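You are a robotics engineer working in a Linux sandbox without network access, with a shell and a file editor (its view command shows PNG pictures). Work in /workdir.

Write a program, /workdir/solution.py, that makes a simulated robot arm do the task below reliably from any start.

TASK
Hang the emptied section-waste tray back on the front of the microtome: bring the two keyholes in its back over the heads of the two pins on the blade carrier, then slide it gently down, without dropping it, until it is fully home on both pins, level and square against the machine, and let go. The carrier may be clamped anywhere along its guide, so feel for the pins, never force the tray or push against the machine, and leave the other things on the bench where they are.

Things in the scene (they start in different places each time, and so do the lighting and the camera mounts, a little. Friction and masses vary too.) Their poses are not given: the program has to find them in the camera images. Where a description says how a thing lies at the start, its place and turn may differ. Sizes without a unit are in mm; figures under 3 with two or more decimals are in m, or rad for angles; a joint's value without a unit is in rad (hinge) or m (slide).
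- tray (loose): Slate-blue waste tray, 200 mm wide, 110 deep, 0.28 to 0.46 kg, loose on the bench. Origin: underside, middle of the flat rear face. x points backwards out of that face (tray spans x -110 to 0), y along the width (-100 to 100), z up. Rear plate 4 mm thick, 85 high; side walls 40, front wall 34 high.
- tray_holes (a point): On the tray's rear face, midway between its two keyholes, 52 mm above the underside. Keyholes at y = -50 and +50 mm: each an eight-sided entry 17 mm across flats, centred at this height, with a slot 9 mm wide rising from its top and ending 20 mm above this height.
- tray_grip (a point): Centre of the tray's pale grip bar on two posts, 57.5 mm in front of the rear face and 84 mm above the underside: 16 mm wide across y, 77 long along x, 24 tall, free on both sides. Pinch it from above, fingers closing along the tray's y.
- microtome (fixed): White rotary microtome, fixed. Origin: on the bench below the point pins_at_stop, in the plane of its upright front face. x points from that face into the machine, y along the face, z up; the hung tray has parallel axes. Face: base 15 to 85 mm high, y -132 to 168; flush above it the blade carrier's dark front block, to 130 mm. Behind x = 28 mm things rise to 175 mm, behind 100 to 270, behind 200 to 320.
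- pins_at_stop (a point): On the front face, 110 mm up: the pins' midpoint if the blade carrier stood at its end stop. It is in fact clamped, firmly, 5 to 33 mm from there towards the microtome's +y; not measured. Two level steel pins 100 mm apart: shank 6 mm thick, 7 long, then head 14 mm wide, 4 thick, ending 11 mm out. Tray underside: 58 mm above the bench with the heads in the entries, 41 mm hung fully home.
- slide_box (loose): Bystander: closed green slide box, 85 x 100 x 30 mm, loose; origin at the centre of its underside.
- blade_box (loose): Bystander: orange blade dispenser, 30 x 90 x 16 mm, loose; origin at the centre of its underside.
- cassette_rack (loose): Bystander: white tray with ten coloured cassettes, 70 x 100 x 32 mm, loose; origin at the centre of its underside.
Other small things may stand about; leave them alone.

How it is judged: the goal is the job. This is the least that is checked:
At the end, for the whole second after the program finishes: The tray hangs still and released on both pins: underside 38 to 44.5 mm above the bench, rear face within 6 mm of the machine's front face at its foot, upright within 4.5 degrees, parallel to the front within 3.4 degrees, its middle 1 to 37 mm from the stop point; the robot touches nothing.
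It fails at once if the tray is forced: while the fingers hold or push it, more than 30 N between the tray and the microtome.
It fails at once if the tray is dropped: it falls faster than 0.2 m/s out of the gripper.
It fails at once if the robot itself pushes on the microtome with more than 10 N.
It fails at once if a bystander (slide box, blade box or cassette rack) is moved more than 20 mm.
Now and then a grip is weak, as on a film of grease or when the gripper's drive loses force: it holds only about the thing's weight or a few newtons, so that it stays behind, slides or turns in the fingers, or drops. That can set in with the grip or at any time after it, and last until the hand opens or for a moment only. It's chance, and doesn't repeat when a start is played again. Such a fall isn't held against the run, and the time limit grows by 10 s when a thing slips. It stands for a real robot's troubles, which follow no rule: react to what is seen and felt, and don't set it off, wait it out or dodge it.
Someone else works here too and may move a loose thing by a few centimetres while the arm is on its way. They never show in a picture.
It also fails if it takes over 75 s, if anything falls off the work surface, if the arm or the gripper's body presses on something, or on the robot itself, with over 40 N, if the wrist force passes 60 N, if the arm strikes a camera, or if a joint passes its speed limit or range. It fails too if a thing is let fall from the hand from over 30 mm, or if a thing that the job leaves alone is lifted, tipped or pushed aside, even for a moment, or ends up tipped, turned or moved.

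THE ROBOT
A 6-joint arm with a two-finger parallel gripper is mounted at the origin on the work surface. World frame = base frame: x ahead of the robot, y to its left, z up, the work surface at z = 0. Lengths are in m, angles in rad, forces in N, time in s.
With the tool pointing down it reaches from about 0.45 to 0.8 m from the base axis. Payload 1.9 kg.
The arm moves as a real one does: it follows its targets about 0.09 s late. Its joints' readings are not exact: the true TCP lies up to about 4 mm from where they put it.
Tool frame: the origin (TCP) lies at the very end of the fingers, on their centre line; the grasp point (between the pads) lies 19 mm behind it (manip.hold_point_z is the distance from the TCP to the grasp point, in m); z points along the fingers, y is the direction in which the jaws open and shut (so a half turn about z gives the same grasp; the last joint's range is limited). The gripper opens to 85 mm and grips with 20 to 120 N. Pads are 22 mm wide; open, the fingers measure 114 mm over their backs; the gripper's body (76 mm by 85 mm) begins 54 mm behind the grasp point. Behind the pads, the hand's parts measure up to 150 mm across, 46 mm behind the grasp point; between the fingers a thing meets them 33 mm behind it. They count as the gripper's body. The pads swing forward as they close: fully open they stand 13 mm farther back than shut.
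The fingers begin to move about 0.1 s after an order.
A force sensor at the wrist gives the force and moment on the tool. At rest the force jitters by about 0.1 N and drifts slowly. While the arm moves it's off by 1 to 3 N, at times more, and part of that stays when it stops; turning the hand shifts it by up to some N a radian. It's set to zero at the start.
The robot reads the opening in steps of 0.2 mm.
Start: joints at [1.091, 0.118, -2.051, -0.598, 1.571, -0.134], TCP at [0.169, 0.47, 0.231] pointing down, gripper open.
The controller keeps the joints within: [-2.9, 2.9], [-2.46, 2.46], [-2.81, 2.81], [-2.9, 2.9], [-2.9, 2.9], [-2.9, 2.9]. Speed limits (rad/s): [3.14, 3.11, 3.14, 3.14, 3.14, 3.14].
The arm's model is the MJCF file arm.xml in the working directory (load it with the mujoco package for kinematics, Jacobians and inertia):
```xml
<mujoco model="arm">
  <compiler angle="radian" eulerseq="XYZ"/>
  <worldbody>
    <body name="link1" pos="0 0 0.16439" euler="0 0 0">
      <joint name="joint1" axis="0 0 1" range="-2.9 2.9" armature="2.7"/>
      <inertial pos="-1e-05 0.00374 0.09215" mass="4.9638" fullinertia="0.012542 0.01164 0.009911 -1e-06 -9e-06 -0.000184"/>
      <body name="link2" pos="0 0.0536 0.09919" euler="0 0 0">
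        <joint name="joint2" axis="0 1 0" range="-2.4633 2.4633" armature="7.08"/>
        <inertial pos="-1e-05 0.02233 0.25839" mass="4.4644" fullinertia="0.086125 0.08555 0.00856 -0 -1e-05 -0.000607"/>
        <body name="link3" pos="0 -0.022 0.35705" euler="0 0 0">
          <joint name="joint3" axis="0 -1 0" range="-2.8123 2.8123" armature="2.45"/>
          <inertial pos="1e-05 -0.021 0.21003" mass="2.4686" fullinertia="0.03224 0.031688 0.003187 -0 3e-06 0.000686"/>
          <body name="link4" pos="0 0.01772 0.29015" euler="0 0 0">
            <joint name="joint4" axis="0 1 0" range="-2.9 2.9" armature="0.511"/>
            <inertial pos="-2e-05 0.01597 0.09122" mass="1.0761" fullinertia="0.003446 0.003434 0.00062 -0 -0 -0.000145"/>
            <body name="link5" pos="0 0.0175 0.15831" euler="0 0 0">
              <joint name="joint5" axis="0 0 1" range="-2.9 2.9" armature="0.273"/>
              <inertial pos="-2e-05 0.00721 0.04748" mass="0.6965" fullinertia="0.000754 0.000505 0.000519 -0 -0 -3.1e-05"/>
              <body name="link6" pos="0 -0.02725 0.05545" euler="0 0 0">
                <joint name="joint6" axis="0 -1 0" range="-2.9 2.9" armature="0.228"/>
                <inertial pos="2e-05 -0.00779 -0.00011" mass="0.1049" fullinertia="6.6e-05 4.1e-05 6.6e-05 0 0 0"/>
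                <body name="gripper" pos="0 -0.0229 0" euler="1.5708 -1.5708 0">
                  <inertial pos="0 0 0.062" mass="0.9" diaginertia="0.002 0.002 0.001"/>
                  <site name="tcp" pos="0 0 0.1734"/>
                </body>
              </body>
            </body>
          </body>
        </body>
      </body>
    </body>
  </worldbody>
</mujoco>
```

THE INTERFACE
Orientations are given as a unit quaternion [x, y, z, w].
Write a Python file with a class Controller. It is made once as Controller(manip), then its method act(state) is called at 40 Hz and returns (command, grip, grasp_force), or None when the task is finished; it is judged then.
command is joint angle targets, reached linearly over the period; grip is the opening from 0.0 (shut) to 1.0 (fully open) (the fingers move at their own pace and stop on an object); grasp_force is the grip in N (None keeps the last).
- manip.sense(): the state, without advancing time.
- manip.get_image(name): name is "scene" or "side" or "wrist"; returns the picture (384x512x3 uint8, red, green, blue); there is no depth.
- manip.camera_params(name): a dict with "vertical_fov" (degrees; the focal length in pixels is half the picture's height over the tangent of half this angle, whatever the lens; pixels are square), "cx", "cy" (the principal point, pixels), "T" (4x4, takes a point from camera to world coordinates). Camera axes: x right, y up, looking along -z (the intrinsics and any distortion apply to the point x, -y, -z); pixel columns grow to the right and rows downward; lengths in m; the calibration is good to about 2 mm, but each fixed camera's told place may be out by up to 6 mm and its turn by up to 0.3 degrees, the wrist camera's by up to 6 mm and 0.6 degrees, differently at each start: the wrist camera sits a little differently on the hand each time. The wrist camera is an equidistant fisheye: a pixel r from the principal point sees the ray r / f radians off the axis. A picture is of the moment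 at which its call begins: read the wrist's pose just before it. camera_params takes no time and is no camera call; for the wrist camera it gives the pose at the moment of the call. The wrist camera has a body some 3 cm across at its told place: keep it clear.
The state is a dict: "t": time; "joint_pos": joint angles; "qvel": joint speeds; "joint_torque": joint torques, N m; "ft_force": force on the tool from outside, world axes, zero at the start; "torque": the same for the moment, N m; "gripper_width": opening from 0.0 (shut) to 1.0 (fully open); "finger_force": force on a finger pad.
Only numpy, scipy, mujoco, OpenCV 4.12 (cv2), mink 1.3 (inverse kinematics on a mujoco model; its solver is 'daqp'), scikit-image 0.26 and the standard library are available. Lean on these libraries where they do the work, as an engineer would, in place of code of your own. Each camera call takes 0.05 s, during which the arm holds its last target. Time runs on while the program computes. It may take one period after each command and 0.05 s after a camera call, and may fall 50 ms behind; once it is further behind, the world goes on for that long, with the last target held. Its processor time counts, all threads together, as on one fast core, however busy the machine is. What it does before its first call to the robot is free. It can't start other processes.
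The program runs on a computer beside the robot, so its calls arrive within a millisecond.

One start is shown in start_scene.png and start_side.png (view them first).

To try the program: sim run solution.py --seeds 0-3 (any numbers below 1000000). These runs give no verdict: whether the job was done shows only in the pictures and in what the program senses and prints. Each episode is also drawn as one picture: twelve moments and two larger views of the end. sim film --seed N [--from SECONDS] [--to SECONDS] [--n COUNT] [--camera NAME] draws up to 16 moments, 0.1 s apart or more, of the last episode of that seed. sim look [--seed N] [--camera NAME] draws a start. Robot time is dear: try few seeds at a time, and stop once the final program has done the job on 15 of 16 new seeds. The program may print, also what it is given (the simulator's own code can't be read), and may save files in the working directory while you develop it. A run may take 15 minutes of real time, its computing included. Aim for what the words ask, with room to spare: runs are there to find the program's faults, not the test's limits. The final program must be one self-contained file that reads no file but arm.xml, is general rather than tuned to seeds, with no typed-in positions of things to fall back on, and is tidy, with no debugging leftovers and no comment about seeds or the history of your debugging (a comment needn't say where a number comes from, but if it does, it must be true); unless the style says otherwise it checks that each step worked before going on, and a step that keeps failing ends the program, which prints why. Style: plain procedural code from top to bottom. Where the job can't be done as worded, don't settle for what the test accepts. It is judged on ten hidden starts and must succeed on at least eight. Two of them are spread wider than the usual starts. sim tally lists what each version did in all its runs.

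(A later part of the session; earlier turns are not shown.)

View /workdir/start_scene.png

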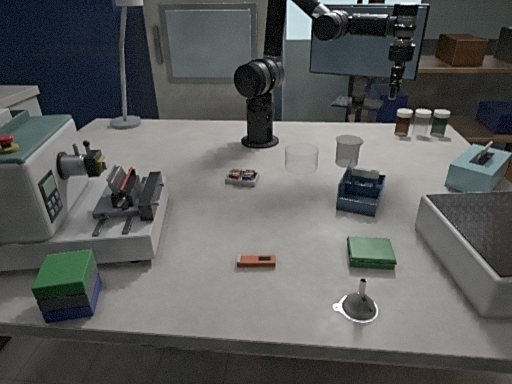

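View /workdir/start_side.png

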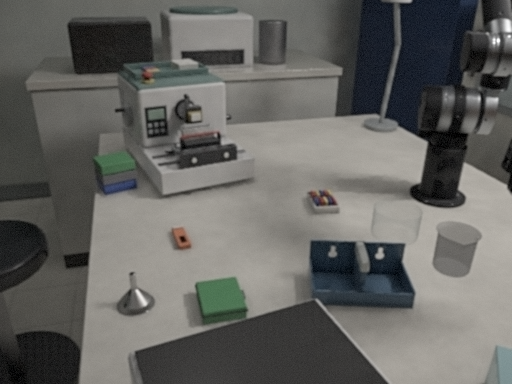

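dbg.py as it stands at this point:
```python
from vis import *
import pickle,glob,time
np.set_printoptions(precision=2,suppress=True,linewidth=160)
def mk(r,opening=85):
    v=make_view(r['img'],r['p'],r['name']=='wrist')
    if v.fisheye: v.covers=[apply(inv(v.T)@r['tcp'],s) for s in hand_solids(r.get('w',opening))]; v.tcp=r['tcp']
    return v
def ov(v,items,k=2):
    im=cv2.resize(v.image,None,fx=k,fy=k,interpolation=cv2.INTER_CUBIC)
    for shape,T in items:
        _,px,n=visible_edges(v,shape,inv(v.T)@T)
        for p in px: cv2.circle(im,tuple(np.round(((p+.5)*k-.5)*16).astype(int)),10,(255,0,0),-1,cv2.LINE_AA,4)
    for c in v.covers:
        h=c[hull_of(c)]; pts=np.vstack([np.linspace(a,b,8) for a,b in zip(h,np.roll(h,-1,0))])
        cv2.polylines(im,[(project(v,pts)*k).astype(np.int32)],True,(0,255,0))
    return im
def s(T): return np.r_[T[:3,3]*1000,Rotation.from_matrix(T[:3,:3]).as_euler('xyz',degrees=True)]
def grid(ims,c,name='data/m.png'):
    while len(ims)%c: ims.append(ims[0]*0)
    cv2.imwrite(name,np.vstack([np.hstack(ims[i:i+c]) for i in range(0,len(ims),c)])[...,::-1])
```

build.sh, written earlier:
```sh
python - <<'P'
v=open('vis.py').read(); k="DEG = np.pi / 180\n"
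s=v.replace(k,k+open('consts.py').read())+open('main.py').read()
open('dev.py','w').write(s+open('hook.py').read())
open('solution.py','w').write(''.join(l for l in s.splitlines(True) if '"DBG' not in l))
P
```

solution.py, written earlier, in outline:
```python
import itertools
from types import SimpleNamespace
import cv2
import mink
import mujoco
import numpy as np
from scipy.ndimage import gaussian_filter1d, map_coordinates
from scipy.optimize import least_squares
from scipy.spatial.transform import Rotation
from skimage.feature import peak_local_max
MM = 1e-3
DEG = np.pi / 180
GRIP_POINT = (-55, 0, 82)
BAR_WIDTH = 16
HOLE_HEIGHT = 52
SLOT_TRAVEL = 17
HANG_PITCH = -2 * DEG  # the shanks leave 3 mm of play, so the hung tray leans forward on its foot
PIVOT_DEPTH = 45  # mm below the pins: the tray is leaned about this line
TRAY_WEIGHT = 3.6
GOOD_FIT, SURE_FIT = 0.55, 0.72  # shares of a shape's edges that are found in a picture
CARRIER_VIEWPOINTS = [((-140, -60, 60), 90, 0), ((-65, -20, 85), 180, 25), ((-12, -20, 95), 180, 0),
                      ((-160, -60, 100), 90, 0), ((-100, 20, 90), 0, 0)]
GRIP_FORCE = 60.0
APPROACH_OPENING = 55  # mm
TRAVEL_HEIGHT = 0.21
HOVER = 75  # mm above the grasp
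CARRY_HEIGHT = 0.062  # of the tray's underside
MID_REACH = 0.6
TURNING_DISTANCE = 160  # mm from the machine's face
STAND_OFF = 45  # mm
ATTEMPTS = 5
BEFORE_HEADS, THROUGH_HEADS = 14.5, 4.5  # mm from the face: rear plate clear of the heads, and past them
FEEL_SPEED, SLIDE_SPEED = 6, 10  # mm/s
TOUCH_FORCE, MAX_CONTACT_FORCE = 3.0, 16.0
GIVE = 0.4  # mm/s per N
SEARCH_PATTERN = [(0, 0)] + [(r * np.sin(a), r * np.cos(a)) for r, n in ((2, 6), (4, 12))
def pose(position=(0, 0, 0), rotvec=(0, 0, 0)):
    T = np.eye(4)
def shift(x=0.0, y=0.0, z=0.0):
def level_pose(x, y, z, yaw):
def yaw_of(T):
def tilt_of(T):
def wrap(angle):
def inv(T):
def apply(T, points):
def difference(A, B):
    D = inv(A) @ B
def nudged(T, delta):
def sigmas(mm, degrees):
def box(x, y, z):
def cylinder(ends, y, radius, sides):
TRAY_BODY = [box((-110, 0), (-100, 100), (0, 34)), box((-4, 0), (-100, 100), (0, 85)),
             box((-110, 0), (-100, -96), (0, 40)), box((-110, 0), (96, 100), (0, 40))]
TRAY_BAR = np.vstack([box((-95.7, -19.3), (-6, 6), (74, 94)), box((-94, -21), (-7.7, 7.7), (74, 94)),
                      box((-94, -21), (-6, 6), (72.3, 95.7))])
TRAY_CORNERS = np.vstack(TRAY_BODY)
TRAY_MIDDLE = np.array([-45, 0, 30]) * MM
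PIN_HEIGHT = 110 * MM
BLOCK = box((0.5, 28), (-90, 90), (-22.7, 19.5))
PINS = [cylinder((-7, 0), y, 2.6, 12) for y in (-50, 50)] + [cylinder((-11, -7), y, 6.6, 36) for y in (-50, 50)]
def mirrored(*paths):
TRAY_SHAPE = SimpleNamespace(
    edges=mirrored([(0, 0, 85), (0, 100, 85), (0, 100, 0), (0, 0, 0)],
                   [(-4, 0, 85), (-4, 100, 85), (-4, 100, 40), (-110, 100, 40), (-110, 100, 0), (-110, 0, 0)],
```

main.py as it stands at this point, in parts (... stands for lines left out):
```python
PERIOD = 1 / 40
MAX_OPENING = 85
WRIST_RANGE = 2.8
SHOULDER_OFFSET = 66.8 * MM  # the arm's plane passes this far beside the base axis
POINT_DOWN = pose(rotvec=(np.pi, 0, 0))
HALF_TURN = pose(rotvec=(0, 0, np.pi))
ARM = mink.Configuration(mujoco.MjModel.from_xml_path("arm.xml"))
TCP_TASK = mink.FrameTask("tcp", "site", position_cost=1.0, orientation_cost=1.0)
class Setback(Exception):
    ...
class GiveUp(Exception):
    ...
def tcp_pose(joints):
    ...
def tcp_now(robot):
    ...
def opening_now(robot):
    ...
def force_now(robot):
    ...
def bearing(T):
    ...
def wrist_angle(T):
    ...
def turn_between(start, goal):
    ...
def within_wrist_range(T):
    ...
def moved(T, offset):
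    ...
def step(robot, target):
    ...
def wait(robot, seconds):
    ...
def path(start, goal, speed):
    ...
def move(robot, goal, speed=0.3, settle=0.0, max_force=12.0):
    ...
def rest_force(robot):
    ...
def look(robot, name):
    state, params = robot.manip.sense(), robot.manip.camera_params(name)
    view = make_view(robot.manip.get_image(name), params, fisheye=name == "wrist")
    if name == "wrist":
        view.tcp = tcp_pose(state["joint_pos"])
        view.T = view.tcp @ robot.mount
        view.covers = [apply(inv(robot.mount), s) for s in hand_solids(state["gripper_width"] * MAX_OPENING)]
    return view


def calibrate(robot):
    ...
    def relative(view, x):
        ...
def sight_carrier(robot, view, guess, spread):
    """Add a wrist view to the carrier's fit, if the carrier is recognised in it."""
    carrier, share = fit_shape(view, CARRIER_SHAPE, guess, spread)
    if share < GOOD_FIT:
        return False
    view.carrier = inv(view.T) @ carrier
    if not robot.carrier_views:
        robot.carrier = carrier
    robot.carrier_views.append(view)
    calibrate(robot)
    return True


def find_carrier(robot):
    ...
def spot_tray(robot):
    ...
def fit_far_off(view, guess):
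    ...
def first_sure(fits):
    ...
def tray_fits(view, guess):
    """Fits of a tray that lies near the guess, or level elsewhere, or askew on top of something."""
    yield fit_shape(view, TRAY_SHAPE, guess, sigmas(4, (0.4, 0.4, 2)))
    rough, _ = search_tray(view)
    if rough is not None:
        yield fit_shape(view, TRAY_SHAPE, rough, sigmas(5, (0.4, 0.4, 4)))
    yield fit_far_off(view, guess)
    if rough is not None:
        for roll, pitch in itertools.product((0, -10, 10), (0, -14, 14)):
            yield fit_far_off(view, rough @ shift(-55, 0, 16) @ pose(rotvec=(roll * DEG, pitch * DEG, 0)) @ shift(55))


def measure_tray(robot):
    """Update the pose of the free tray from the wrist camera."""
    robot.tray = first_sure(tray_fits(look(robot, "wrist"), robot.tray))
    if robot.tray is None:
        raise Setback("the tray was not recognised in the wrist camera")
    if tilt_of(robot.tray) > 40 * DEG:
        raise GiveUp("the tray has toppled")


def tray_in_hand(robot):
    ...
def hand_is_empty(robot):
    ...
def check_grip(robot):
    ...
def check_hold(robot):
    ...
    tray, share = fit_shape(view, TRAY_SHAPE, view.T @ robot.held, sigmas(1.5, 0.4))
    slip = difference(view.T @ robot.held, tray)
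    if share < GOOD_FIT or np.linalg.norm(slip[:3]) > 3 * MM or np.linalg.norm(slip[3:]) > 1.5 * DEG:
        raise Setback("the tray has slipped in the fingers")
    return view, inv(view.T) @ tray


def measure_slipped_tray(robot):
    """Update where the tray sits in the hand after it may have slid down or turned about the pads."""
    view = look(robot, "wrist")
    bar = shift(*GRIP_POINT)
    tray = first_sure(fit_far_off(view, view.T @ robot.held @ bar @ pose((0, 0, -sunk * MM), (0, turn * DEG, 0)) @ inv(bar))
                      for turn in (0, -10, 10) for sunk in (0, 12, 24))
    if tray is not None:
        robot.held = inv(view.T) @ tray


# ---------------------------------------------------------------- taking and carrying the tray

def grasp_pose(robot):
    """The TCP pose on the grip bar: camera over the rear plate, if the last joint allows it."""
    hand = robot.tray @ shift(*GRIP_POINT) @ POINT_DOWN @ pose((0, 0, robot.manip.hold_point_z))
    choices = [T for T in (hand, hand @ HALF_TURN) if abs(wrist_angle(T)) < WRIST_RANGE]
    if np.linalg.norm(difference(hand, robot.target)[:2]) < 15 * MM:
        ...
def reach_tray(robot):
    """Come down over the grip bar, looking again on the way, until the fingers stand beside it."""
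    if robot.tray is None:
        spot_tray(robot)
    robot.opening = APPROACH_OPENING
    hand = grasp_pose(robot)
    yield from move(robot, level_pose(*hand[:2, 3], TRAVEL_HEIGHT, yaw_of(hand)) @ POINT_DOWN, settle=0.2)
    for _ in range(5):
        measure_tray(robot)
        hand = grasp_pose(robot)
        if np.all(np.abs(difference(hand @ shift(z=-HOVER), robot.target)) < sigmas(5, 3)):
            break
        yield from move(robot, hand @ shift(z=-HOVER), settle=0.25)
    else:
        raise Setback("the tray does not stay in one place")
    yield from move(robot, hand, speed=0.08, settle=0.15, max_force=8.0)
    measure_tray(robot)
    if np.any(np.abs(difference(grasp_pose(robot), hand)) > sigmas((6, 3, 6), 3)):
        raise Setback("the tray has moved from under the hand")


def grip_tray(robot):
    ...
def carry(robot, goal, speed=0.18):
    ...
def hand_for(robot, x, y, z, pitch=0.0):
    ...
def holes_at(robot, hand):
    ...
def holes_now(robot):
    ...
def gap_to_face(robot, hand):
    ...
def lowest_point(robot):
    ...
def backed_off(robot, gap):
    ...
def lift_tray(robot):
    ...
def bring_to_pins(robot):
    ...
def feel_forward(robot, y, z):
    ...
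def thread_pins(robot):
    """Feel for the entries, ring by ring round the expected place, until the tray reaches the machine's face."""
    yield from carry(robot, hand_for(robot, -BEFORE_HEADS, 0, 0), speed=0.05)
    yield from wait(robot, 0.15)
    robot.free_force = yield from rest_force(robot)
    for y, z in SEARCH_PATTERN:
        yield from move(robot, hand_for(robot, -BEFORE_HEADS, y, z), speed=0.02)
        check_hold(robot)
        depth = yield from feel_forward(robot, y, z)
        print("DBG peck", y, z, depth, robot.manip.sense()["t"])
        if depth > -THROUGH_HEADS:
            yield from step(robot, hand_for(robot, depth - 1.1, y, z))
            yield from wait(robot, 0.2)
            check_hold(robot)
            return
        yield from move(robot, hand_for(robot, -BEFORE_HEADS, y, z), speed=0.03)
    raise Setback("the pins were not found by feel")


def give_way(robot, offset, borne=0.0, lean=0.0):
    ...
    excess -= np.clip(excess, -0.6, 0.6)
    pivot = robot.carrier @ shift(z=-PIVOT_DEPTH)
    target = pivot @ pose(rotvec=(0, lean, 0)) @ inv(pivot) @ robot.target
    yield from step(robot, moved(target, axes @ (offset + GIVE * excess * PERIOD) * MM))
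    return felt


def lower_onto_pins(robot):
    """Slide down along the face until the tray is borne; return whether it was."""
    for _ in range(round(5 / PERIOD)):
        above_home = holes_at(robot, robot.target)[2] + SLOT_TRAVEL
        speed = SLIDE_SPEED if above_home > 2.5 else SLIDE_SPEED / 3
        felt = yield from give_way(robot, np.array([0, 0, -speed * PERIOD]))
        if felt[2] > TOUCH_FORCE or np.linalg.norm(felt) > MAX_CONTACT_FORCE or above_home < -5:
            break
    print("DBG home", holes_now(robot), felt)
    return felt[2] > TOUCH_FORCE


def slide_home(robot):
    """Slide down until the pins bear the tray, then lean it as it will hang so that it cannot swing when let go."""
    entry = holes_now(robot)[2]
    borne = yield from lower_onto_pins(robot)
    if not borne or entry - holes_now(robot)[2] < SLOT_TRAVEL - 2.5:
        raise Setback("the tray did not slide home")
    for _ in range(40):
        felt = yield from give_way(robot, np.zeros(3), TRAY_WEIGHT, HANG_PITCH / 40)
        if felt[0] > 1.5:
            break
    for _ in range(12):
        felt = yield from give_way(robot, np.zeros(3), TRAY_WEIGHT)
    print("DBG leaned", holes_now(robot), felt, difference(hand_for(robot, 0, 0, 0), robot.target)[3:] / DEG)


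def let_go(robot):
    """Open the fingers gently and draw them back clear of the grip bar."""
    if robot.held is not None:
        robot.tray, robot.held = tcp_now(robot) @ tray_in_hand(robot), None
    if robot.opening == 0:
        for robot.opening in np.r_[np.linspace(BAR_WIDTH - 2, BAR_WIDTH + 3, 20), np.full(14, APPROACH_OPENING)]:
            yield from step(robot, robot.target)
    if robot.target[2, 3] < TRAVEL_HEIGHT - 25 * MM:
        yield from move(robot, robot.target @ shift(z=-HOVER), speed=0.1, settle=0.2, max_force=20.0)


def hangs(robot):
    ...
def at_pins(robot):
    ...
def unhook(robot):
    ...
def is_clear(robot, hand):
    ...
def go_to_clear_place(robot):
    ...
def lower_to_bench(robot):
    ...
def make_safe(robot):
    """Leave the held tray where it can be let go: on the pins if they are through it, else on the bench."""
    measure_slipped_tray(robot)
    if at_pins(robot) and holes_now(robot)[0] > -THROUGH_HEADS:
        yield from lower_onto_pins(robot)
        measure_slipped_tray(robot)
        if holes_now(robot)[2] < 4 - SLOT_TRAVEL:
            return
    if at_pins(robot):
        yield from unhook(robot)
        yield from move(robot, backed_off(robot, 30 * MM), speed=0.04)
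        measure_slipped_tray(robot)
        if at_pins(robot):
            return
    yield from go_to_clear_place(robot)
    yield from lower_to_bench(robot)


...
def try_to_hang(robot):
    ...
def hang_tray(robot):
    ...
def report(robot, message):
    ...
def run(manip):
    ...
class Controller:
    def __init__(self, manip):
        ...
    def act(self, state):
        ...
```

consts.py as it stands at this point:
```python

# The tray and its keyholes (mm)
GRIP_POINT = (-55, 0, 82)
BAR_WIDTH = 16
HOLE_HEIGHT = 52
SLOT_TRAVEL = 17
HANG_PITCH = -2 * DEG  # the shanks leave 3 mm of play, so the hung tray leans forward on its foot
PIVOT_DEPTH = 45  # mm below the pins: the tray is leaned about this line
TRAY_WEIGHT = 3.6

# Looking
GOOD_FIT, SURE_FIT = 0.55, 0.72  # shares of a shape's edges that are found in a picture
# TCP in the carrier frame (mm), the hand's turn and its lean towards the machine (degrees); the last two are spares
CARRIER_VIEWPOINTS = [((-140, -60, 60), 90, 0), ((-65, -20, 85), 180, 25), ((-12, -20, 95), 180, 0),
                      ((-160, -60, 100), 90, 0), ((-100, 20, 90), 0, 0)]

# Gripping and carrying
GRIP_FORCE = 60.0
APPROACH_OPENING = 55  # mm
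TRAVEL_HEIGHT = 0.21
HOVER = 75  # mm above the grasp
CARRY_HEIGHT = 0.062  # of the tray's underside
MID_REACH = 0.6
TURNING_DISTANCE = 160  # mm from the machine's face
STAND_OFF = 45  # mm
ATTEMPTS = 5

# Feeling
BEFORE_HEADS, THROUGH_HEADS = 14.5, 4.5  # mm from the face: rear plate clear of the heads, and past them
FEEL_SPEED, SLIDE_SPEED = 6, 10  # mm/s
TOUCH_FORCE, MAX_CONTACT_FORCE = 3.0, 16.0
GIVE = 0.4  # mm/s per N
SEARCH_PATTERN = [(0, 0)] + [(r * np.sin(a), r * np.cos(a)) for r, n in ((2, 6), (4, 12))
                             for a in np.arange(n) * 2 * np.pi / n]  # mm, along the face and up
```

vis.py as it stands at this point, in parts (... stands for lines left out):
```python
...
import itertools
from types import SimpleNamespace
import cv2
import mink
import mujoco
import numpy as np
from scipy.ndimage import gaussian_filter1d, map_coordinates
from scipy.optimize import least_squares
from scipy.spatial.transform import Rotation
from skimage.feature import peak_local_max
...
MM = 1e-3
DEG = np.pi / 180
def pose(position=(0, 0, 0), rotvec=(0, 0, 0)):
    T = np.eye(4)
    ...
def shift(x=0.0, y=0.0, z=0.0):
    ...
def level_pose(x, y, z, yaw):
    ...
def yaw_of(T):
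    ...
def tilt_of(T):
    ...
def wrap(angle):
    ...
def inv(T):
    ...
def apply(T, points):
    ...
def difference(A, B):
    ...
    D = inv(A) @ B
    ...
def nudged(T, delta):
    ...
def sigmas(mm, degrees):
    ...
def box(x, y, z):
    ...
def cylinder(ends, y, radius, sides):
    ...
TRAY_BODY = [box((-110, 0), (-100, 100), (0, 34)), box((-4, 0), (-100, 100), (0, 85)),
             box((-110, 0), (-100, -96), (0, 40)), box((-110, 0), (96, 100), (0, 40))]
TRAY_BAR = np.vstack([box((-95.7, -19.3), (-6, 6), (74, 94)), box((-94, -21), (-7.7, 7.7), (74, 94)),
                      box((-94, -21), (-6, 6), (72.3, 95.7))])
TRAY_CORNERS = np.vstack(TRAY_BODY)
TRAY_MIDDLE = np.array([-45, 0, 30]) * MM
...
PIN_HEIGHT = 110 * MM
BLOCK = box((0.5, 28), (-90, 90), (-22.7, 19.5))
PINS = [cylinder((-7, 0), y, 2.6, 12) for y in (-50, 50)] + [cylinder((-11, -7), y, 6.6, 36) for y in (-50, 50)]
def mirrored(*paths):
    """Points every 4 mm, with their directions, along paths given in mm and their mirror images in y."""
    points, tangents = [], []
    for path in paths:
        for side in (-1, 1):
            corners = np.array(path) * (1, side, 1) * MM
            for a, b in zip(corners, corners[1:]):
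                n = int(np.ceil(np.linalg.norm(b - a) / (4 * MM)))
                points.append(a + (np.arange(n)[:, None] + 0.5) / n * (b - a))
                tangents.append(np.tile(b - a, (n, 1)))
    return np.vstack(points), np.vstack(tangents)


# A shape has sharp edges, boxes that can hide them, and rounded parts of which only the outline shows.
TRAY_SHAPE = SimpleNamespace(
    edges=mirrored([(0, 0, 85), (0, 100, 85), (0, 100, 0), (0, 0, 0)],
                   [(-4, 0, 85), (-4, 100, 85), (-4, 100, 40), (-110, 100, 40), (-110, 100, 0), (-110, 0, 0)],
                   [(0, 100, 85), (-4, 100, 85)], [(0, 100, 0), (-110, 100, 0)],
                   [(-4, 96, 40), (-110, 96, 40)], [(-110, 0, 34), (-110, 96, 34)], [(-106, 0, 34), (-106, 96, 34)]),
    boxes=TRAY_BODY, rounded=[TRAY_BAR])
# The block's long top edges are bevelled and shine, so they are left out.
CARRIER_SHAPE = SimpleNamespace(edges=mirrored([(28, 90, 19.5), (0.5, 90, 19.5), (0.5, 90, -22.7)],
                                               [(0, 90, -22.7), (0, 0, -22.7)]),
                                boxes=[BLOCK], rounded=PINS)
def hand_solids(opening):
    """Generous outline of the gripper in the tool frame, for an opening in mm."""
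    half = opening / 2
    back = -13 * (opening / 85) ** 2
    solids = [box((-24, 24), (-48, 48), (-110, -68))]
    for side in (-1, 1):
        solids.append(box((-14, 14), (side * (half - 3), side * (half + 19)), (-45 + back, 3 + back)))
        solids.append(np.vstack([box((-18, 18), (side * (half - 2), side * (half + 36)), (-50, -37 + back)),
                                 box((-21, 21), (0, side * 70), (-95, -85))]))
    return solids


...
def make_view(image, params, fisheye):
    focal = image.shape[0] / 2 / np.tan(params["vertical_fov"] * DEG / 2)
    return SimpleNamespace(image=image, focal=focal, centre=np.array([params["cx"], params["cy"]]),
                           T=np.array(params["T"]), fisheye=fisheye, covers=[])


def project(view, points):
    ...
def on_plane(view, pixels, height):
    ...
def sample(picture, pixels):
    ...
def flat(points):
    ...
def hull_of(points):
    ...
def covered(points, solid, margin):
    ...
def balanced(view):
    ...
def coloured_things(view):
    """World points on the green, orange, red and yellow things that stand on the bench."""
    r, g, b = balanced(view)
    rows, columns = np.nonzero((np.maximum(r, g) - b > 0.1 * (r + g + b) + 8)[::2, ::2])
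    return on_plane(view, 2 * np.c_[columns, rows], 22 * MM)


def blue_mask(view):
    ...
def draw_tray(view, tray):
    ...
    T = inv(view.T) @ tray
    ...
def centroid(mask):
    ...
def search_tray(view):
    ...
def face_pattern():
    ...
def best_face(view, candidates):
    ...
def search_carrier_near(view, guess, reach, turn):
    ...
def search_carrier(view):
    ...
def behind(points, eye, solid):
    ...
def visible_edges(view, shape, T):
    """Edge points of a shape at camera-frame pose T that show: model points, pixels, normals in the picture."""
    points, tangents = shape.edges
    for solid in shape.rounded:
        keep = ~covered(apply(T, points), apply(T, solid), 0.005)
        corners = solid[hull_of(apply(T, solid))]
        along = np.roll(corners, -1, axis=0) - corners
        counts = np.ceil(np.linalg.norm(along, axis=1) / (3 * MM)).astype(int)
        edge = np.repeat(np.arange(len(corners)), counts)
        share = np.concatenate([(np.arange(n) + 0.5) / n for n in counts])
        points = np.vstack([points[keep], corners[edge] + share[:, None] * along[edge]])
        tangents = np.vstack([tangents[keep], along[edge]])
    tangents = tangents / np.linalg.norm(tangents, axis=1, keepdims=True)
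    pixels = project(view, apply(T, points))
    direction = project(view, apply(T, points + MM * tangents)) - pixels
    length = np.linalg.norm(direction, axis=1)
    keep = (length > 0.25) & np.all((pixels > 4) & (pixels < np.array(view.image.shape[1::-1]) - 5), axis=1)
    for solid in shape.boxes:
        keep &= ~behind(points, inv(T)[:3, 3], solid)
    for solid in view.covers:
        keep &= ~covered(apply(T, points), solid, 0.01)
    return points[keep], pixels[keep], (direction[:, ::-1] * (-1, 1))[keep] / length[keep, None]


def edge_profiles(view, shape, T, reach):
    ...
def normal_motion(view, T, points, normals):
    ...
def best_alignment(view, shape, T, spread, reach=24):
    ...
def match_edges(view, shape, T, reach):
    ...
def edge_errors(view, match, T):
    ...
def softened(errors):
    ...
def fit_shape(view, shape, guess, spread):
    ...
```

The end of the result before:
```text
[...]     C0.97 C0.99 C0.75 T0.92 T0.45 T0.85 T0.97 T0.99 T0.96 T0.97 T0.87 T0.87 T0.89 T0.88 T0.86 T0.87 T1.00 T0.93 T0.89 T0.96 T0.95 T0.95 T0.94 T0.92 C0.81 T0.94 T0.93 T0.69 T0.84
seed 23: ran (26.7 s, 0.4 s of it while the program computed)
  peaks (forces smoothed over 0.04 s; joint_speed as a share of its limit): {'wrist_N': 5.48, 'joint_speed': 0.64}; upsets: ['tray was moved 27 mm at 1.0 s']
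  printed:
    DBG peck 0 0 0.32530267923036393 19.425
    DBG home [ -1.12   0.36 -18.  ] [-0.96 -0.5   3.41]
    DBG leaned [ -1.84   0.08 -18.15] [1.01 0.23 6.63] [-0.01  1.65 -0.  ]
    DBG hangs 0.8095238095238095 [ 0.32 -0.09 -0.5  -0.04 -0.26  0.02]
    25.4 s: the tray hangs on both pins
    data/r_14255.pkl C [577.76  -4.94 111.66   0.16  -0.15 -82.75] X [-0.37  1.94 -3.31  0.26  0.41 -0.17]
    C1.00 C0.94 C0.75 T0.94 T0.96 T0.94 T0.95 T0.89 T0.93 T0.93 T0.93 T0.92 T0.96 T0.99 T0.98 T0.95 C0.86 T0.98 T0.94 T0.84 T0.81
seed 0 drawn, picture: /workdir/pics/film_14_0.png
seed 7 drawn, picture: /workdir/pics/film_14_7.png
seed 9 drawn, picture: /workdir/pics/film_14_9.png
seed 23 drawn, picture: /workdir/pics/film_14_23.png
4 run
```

```bash
cd /workdir; python - <<'E'
s=open('main.py').read()
a=s.index("def lower_onto_pins"); b=s.index("def let_go")
s=s[:a]+'''def slide_down(robot, level, speed):
    """Slide down along the face, the keyholes to this level (mm) at most; return whether the tray is borne."""
    for _ in range(round(5 / PERIOD)):
        felt = yield from give_way(robot, np.array([0, 0, -speed * PERIOD]))
        if felt[2] > TOUCH_FORCE or np.linalg.norm(felt) > MAX_CONTACT_FORCE:
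            print("DBG borne", holes_now(robot), felt)
            return True
        if holes_at(robot, robot.target)[2] < level:
            break
    return False


def slide_home(robot):
    """Slide the tray down until the pins bear it, leaning it as it will hang so that it cannot swing when let go."""
    home = holes_now(robot)[2] - SLOT_TRAVEL
    if (yield from slide_down(robot, home + 3.5, SLIDE_SPEED)):
        raise Setback("the tray has stuck on its way down")
    for _ in range(32):
        yield from give_way(robot, np.zeros(3), lean=0.8 * HANG_PITCH / 32)
    borne = yield from slide_down(robot, home - 5, SLIDE_SPEED / 3)
    if not borne or holes_now(robot)[2] > home + 2.5:
        raise Setback("the tray did not come to rest at the slots' ends")
    for _ in range(12):
        felt = yield from give_way(robot, np.zeros(3), borne=TRAY_WEIGHT)
    print("DBG rest", holes_now(robot), felt)


'''+s[b:]
s=s.replace("yield from lower_onto_pins(robot)","yield from slide_down(robot, -SLOT_TRAVEL - 4, 0.7 * SLIDE_SPEED)").replace("depth - 1.1","depth - 0.9")
open('main.py','w').write(s)
s=open('consts.py').read().replace("HANG_PITCH = -2 * DEG","HANG_PITCH = -2.2 * DEG").replace("PIVOT_DEPTH = 45","PIVOT_DEPTH = 42")
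open('consts.py','w').write(s)
E
sh build.sh
cat dev.py - > injA.py <<'E'
_n=dict(c=0,t=0)
_cg=check_grip; _tp=thread_pins
def check_grip(robot):
    _cg(robot)
    if robot.held is not None and _n['c']==0 and len(robot.route)==1:
        q=apply(inv(robot.target@tray_in_hand(robot)),robot.things)[:,:2]/MM
        if np.sum(np.all(np.abs(q-(-55,0))<(45,75),axis=1))>40: _n['c']=1; robot.route=[]; raise Setback('INJ over thing')
def thread_pins(robot):
    robot.carrier=robot.carrier@shift(0,-2.6,-1.5)
    yield from _tp(robot)
E
cat dev.py - > injB.py <<'E'
_n=dict(c=0,t=0,h=0)
_ff=feel_forward; _sh=slide_home; _h=hangs
def feel_forward(robot,y,z):
    if _n['c']==0: _n['c']=1; raise Setback('INJ before heads')
    return (yield from _ff(robot,y,z))
def slide_home(robot):
    if _n['t']==0: _n['t']=1; raise Setback('INJ threaded')
    yield from _sh(robot)
def hangs(robot):
    r=_h(robot)
    if r and _n['h']==0: _n['h']=1; return False
    return r
E
cat dev.py - > injC.py <<'E'
_n=dict(c=0,t=0,h=0)
_ff=feel_forward; _g=go_to_clear_place; _cg=check_grip
def check_grip(robot):
    _cg(robot)
    if robot.held is not None and _n['c']==0 and -8.5<holes_now(robot)[0]<0 and at_pins(robot): _n['c']=1; raise Setback('INJ on heads')
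def go_to_clear_place(robot):
    yield from move(robot,hand_for(robot,-16,0,0))
    yield from move(robot,hand_for(robot,-16,0,-50))
    yield from move(robot,hand_for(robot,-6,0,-50))
E
sim run injA.py --seeds 7; sim run injB.py --seeds 23; sim run injC.py --seeds 3
```

```text
seed 7: ran (28.91 s, 0.31 s of it while the program computed)
  peaks (forces smoothed over 0.04 s; joint_speed as a share of its limit): {'wrist_N': 6.91, 'joint_speed': 0.66}
  printed:
    DBG peck 0 0 -11.407089699243715 17.5333
    DBG peck 0.0 2.0 -11.284353453887602 18.8583
    DBG peck 1.7320508075688772 1.0000000000000002 -0.47935670089480464 21.8333
    DBG borne [ -2.8    2.06 -15.94] [ 0.47 -0.4   3.38]
    DBG rest [ -2.77   2.13 -16.04] [-0.05 -0.75  5.24]
    DBG hangs 0.8366197183098592 [ 0.31  2.11  1.79  0.15 -0.61  0.06]
    27.6 s: the tray hangs on both pins
    data/r_22212.pkl C [ 466.8  -204.02  109.71   -0.12   -0.13  -95.93] X [ 2.33 -0.4  -0.51  0.17  0.23 -0.01]
    C0.98 C0.96 C0.68 T0.96 T0.84 T0.98 T0.97 T0.94 T0.89 T0.89 T0.92 T0.94 T0.96 T0.95 T0.91 T0.98 T0.98 T0.98 T0.98 T0.98 T0.98 T0.99 T0.98 T0.97 T0.84
seed 7 drawn, picture: /workdir/pics/film_15_7.png
1 run
seed 23: ran (39.97 s, 0.87 s of it while the program computed)
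  peaks (forces smoothed over 0.04 s; joint_speed as a share of its limit): {'wrist_N': 8.61, 'joint_speed': 0.64}; upsets: ['tray was moved 27 mm at 1.0 s']
  printed:
    16.8 s: INJ before heads
    DBG hangs 0.49283667621776506 [ 3.27 -8.45 -2.1   0.49  0.14  0.2 ]
    DBG peck 0 0 0.3168395854737166 29.9167
    30.2 s: INJ threaded
    DBG hangs 0.7873417721518987 [ 0.41 -0.28 -0.41 -0.1  -0.07  0.04]
    37.6 s: the tray has moved from under the hand
    DBG hangs 0.8015075376884422 [ 0.33 -0.26 -0.45 -0.08 -0.06  0.05]
    38.6 s: the tray hangs on both pins
    data/r_24027.pkl C [577.73  -4.96 111.65   0.15  -0.17 -82.77] X [-0.45  1.96 -3.32  0.25  0.4  -0.2 ]
    C0.99 C0.96 C0.76 T0.94 T0.96 T0.97 T0.95 T0.87 T0.92 T0.91 T0.91 T0.93 T0.96 T0.99 T0.99 T0.96 C0.84 T0.97 T0.95 T0.95 T0.95 T0.49 T0.95 T0.89 T0.92 T0.92 T0.96 T0.97 T0.99 T0.97 C0.84 T0.96 T0.96 T0.81 T0.74 T0.74 T0.79 T0.80 T0.79 T0.62 T0.60 T0.81 T0.84 T0.80 T0.69 T0.35 T0.76 T0.77 T0.80
seed 23 drawn, picture: /workdir/pics/film_16_23.png
1 run
seed 3: ran (45.25 s, 3.75 s of it while the program computed)
  peaks (forces smoothed over 0.04 s; joint_speed as a share of its limit): {'wrist_N': 6.04, 'joint_speed': 0.67}; upsets: ['tray was moved 25 mm at 1.3 s']
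  printed:
    20.2 s: INJ on heads
    DBG hangs 0.4164305949008499 [-2.31  3.16 -0.75 -0.31  2.56 -0.01]
    28.6 s: the tray has moved from under the hand
    DBG hangs 0.29608938547486036 [ 2.08  2.94 -0.39 -0.42  0.63  0.17]
    33.1 s: the tray has moved from under the hand
    DBG hangs 0.43352601156069365 [-2.87  3.03  0.14 -0.39  3.77 -0.01]
    37.9 s: the tray has moved from under the hand
    DBG hangs 0.4277456647398844 [-2.9   3.03  0.4  -0.35  3.83 -0.02]
    42.9 s: the tray was not recognised in the wrist camera
    DBG hangs 0.16968325791855204 [ 0.76  5.36 -2.3  -0.51  0.06  0.36]
    43.9 s: stopped, because the tray was not hung in 5 attempts
    data/r_26401.pkl C [ 586.19 -204.42  111.42   -0.11   -0.05  -88.43] X [-0.82  0.22 -1.68  0.02 -0.01 -0.37]
    C1.00 C0.97 C0.72 T0.96 T0.96 T0.97 T0.98 T0.98 T1.00 T1.00 T0.99 T1.00 T0.99 T1.00 T0.97 T0.96 T0.95 T0.94 T0.95 T0.99 T0.95 T0.95 T0.95 T0.95 C0.82 T0.96 T0.92 T0.95 T0.95 T0.95 T0.95 T0.42 T0.95 T0.85 T0.55 T0.65 T0.63 T0.51 T0.47 T0.57 T0.44 T0.49 T0.22 T0.41 T0.37 T0.49 T0.46 T0.48 T0.26 T0.35 T0.60 T0.54 T0.39 T0.46 T0.30 T0.35 T0.30 T0.64 T0.89 T0.90 T0.57 T0.63 T0.65 T0.64 T0.59 T0.65 T0.58 T0.57 T0.24 T0.56 T0.38 T0.49 T0.46 T0.47 T0.30 T0.36 T0.47 T0.53 T0.48 T0.49 T0.30 T0.38 T0.43 T0.68 T0.95 T0.90 T0.56 T0.65 T0.60 T0.67 T0.64 T0.60 T0.56 T0.55 T0.25 T0.39 T0.42 T0.45 T0.46 T0.48 T0.26 T0.36 T0.54 T0.51 T0.42 T0.47 T0.29 T0.38 T0.43 T0.74 T0.35 T0.42 T0.55 T0.56 T0.44 T0.45 T0.40 T0.45 T0.58 T0.57 T0.38 T0.38 T0.41 T0.40 T0.62 T0.56 T0.40 T0.41 T0.37 T0.42 T0.53 T0.54 T0.30 T0.39 T0.27 T0.27 T0.37 T0.44 T0.41 T0.41 T0.28 T0.28 T0.29 T0.37 T0.38 T0.38 T0.25 T0.39 T0.33 T0.33 T0.41 T0.41 T0.44 T0.45 T0.17
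seed 3 drawn, picture: /workdir/pics/film_17_3.png
1 run
```

```bash
cd /workdir; cat > t6.py <<'E'
from dbg import *
ims=[]
r=pickle.load(open('data/r_26401.pkl','rb'))
V=[v for v in r['views'] if v.name=='wrist' and v.t>24]
for v in V[:8]:
    print(round(v.t,1),s(inv(r['carrier'])@v.tcp)); 
    for f in v.fits[:3]: print('   ',s(inv(r['carrier'])@f[1]),s(inv(r['carrier'])@f[3]),round(f[4],2))
for v in V[2:5]: ims.append(ov(v,[(TRAY_SHAPE,v.fits[0][3])]))
r=pickle.load(open('data/r_24027.pkl','rb'))
V=[v for v in r['views'] if v.name=='wrist' and v.t>33]
for v in V:
    print(round(v.t,1),s(inv(r['carrier'])@v.tcp)); 
    for f in v.fits[:4]: print('   ',s(inv(r['carrier'])@f[1]),s(inv(r['carrier'])@f[3]),round(f[4],2))
ims.append(ov(V[-2],[(TRAY_SHAPE,V[-2].fits[0][3])]))
r=pickle.load(open('data/r_22212.pkl','rb'))
v=[v for v in r['views'] if v.name=='scene'][0]
P=coloured_things(v); im=cv2.resize(v.image,None,fx=2,fy=2)
for p in project(v,apply(inv(v.T),P)): cv2.circle(im,tuple((p*2).astype(int)),1,(255,0,255),-1)
ims.append(im)
grid(ims,2)
E
python t6.py
```

View /workdir/data/m.png

```text
25.2 [-61.28  -0.42  27.9  179.98  -0.06   0.29]
    [  0.    0.  -69.    0.   -2.2  -0. ] [ -2.28   3.16 -69.84  -0.31   0.36  -0.02] 0.42
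26.0 [ -61.16    1.44   99.11 -179.84    0.02    0.15]
    [  -4.72    1.24 -110.56    0.22   -0.12   -0.06] [  -5.14    1.37 -110.77    0.35    0.13   -0.  ] 0.95
26.9 [ -60.18    0.9    27.95 -179.65    0.13   -0.05]
    [  -5.14    1.37 -110.77    0.35    0.13   -0.  ] [  -5.34    1.43 -110.78    0.39    0.25   -0.06] 0.85
28.1 [ -60.12    0.87  -47.69 -179.65    0.26   -0.04]
    [  -5.34    1.43 -110.78    0.39    0.25   -0.06] [  -5.39    1.59 -110.77    0.28    0.22    0.11] 0.55
    [-140.84    1.32 -111.3    -0.11   -0.05  178.43] [-128.01    1.75 -110.61   -0.22    0.01  179.83] 0.65
    [  -5.34    1.43 -110.78    0.39    0.25   -0.06] [ -15.69    1.68 -114.94    0.35    6.65    0.14] 0.63
29.6 [ -59.8     0.16   27.93 -179.59    0.24   -0.08]
    [  0.    0.  -69.    0.   -2.2  -0. ] [  2.09   2.94 -69.31  -0.42  -1.57   0.16] 0.3
30.5 [ -71.32    0.99   99.32 -179.78    0.11   -0.32]
    [-128.01    1.75 -110.61   -0.22    0.01  179.83] [-114.56    1.54 -110.27   -0.29   -0.08  179.82] 0.64
    [  -5.21   -0.85 -111.42    0.11    0.05   -1.57] [  -4.84    1.26 -110.11    0.28   -0.02   -0.06] 0.89
31.5 [ -61.35    1.26   28.18 -179.74    0.01    0.03]
    [  -4.84    1.26 -110.11    0.28   -0.02   -0.06] [  -4.77    1.34 -110.17    0.33   -0.05   -0.09] 0.9
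32.6 [ -59.83    0.87  -47.34 -179.71   -0.04   -0.08]
    [  -4.77    1.34 -110.17    0.33   -0.05   -0.09] [  -4.9     1.51 -110.65    0.32   -0.04   -0.02] 0.57
    [-139.4     1.87 -111.3    -0.11   -0.05  178.43] [-127.6     1.85 -110.8    -0.23    0.15  179.74] 0.63
    [  -4.77    1.34 -110.17    0.33   -0.05   -0.09] [ -14.72    1.36 -114.52    0.05    6.14    0.06] 0.65
34.6 [-55.74  -0.81  68.02 180.     0.12   0.2 ]
    [  0.    0.  -69.    0.   -2.2  -0. ] [  0.42  -0.28 -69.39  -0.1   -2.27   0.04] 0.79
35.3 [-58.81   0.27  99.47 179.95   0.13   0.01]
    [-14.67  -1.23 -73.01  -0.74   8.84  -0.03] [-16.28  -0.92 -73.61  -0.7    8.71  -0.03] 0.62
    [ -13.65    0.74 -111.61   -0.14    0.18    2.77] [  -6.88   12.73 -117.33   -0.39   -0.14   -0.05] 0.6
    [-14.67  -1.23 -73.01  -0.74   8.84  -0.03] [  0.28  -0.37 -69.51  -0.02  -2.22   0.04] 0.81
    [  0.28  -0.37 -69.51  -0.02  -2.22   0.04] [ -3.5   -0.41 -71.23  -0.06   0.22   0.03] 0.84
36.1 [-59.32  -0.29  67.11 179.89   0.23   0.1 ]
    [ -3.5   -0.41 -71.23  -0.06   0.22   0.03] [ -3.85  -0.37 -72.26  -0.08   0.37   0.02] 0.8
37.3 [-58.57  -0.48  -9.04 179.87   0.38   0.03]
    [ -3.85  -0.37 -72.26  -0.08   0.37   0.02] [ -3.72  -0.19 -71.84  -0.07   0.2    0.01] 0.69
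    [-139.93    0.51 -111.24    0.17   -0.15  172.77] [-132.18   -4.56 -115.49    0.07   -0.35  179.84] 0.35
    [ -3.85  -0.37 -72.26  -0.08   0.37   0.02] [-17.61   0.49 -75.39   0.24   9.07  -0.02] 0.76
    [-17.61   0.49 -75.39   0.24   9.07  -0.02] [-17.62   0.38 -75.16   0.11   9.1   -0.01] 0.77
38.5 [-58.01  -0.58  66.19 179.91   0.37   0.02]
    [  0.    0.  -69.    0.   -2.2  -0. ] [  0.34  -0.26 -69.44  -0.08  -2.26   0.05] 0.8
```

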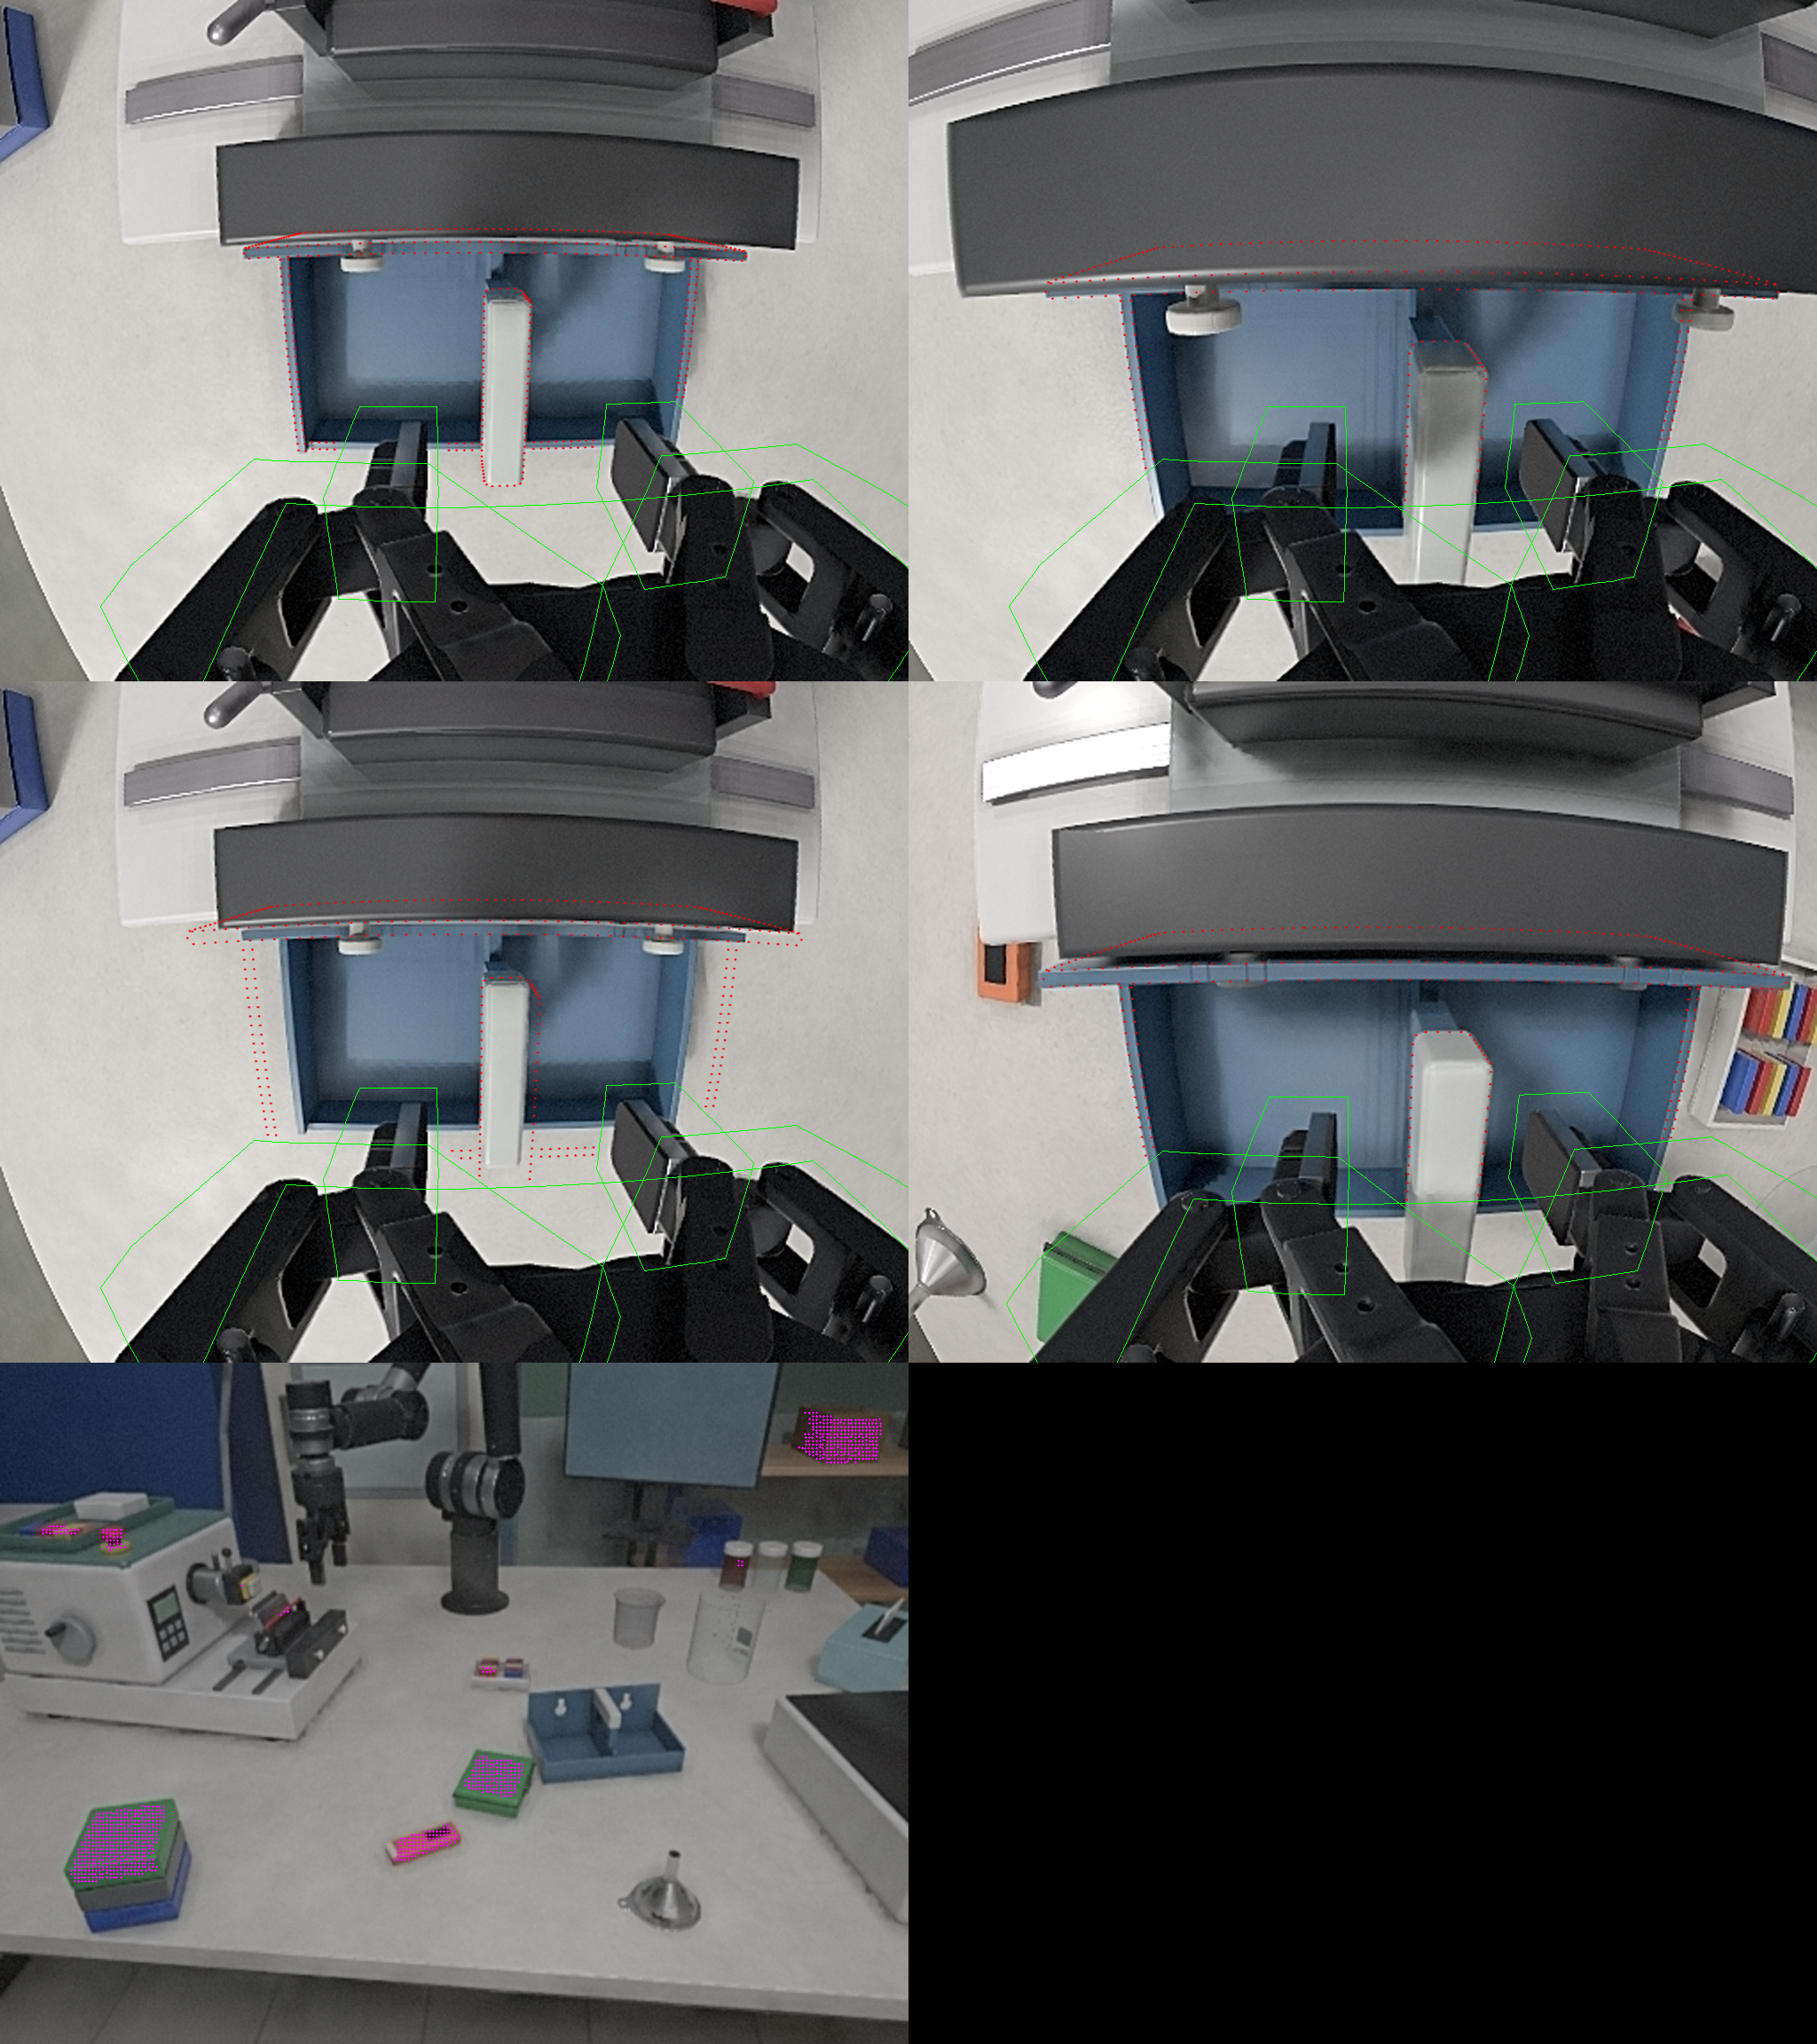

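```bash
cd /workdir; python - <<'E'
s=open('vis.py').read()
s=s.replace("fisheye=fisheye, covers=[])","fisheye=fisheye, covers=[], carrier=None)")
s=s.replace("PINS = [","MACHINE_FRONT = [box((-1, 60), (-165, 165), (-95, -25)), box((-1, 28), (-91, 91), (-25, 20))]\nPINS = [")
s=s.replace("boxes=TRAY_BODY, rounded=[TRAY_BAR])","boxes=TRAY_BODY, rounded=[TRAY_BAR], machine=MACHINE_FRONT)").replace("rounded=PINS)","rounded=PINS, machine=[])")
s=s.replace("# A shape has sharp edges, boxes that can hide them, and rounded parts of which only the outline shows.","# A shape has sharp edges, rounded parts of which only the outline shows, and boxes that can hide both:\n# its own and the machine's.")
s=s.replace('''    for solid in view.covers:
        keep &= ~covered(''','''    for solid in shape.machine:
        keep &= ~behind(apply(inv(view.carrier) @ T, points), inv(view.carrier)[:3, 3], solid)
    for solid in view.covers:
        keep &= ~covered(''')
s=s.replace("(-48, 48), (-110, -68)","(-48, 48), (-110, -78)")
s=s.replace("0.1 * (r + g + b) + 8","0.045 * (r + g + b) + 5")
open('vis.py','w').write(s)
s=open('main.py').read()
s=s.replace("        view.covers = [apply(inv(robot.mount)","        view.carrier = inv(view.T) @ robot.carrier\n        view.covers = [apply(inv(robot.mount)")
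s=s.replace('''        yield fit_shape(view, TRAY_SHAPE, rough, sigmas(5, (0.4, 0.4, 4)))
''','''        for level in (rough, rough @ shift(-110) @ HALF_TURN):
            yield fit_shape(view, TRAY_SHAPE, level, sigmas(5, (0.4, 0.4, 4)))
''')
s=s.replace('''    measure_tray(robot)
    if np.any(np.abs(difference(grasp_pose(robot), hand)) > sigmas((6, 3, 6), 3)):
''','''    robot.tray, share = fit_shape(look(robot, "wrist"), TRAY_SHAPE, robot.tray, sigmas(2, (0.4, 0.4, 1)))
    if share < GOOD_FIT or np.any(np.abs(difference(grasp_pose(robot), hand)) > sigmas((6, 3, 6), 3)):
''')
a=s.index("def measure_slipped_tray"); b=s.index("# ---------------------------------------------------------------- taking")
s=s[:a]+'''def slipped_tray_fits(view, held):
    """Fits of a tray that sits in the hand as before, or has slid down or turned about the pads."""
    yield fit_shape(view, TRAY_SHAPE, view.T @ held, sigmas(2, 0.6))
    bar = shift(*GRIP_POINT)
    for turn, sunk in itertools.product((0, -8, 8), (4, 14, 26)):
        yield fit_far_off(view, view.T @ held @ bar @ pose((0, 0, -sunk * MM), (0, turn * DEG, 0)) @ inv(bar))


def measure_slipped_tray(robot):
    view = look(robot, "wrist")
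    tray = first_sure(slipped_tray_fits(view, robot.held))
    if tray is not None:
        robot.held = inv(view.T) @ tray


'''+s[b:]
s=s.replace("    if share < GOOD_FIT:\n        return False","    if share < CARRIER_FIT:\n        return False")
open('main.py','w').write(s)
s=open('consts.py').read().replace("GOOD_FIT, SURE_FIT = 0.55, 0.72","GOOD_FIT, SURE_FIT, CARRIER_FIT = 0.66, 0.84, 0.58")
open('consts.py','w').write(s)
E
sh build.sh
cat > t7.py <<'E'
from dbg import *
import solution as S
for f in sorted(glob.glob('data/r_*')):
    r=pickle.load(open(f,'rb')); out=[]
    for v in r['views']:
        if v.name!='wrist' or not v.fits or v.fits[0][0]!='T': continue
        v.carrier=inv(v.T)@r['carrier']; w=[l[0]['gripper_width']*85 for l in r['log'] if l[0]['t']<=v.t][-1]
        v.covers=[apply(inv(v.T)@v.tcp,x) for x in hand_solids(w)]
        k,g,sp,T,sh=v.fits[0]; T2,sh2=S.fit_shape(v,S.TRAY_SHAPE,g,sp)
        if min(sh,sh2)<.86: out.append(f'{v.t:.1f}:{sh:.2f}>{sh2:.2f}')
    print(f,*out)
E
python t7.py
```

```text
data/r_14249.pkl 25.1:0.85>0.86
data/r_14252.pkl 8.0:0.45>0.45 20.8:0.69>0.95 26.1:0.84>0.96
data/r_14253.pkl 12.5:0.85>0.85 19.4:0.83>0.96 24.6:0.79>0.94
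data/r_14255.pkl 19.6:0.84>1.00 25.4:0.81>0.97
data/r_22212.pkl 8.6:0.84>0.85 27.6:0.84>0.84
data/r_24027.pkl 20.7:0.49>0.45 30.1:0.81>0.99 30.2:0.74>1.00 32.7:0.79>0.98 34.6:0.79>0.97 35.3:0.62>0.62 36.1:0.80>0.88 37.3:0.69>0.89 38.5:0.80>0.97
data/r_26401.pkl 25.2:0.42>0.25 26.9:0.85>0.91 28.1:0.55>0.94 29.6:0.30>0.25 30.5:0.64>0.64 32.6:0.57>0.90 34.1:0.43>0.26 34.9:0.68>0.63 37.1:0.56>0.91 38.9:0.43>0.25 39.7:0.74>0.81 40.7:0.35>0.77 41.9:0.30>0.33 43.8:0.17>0.10
```

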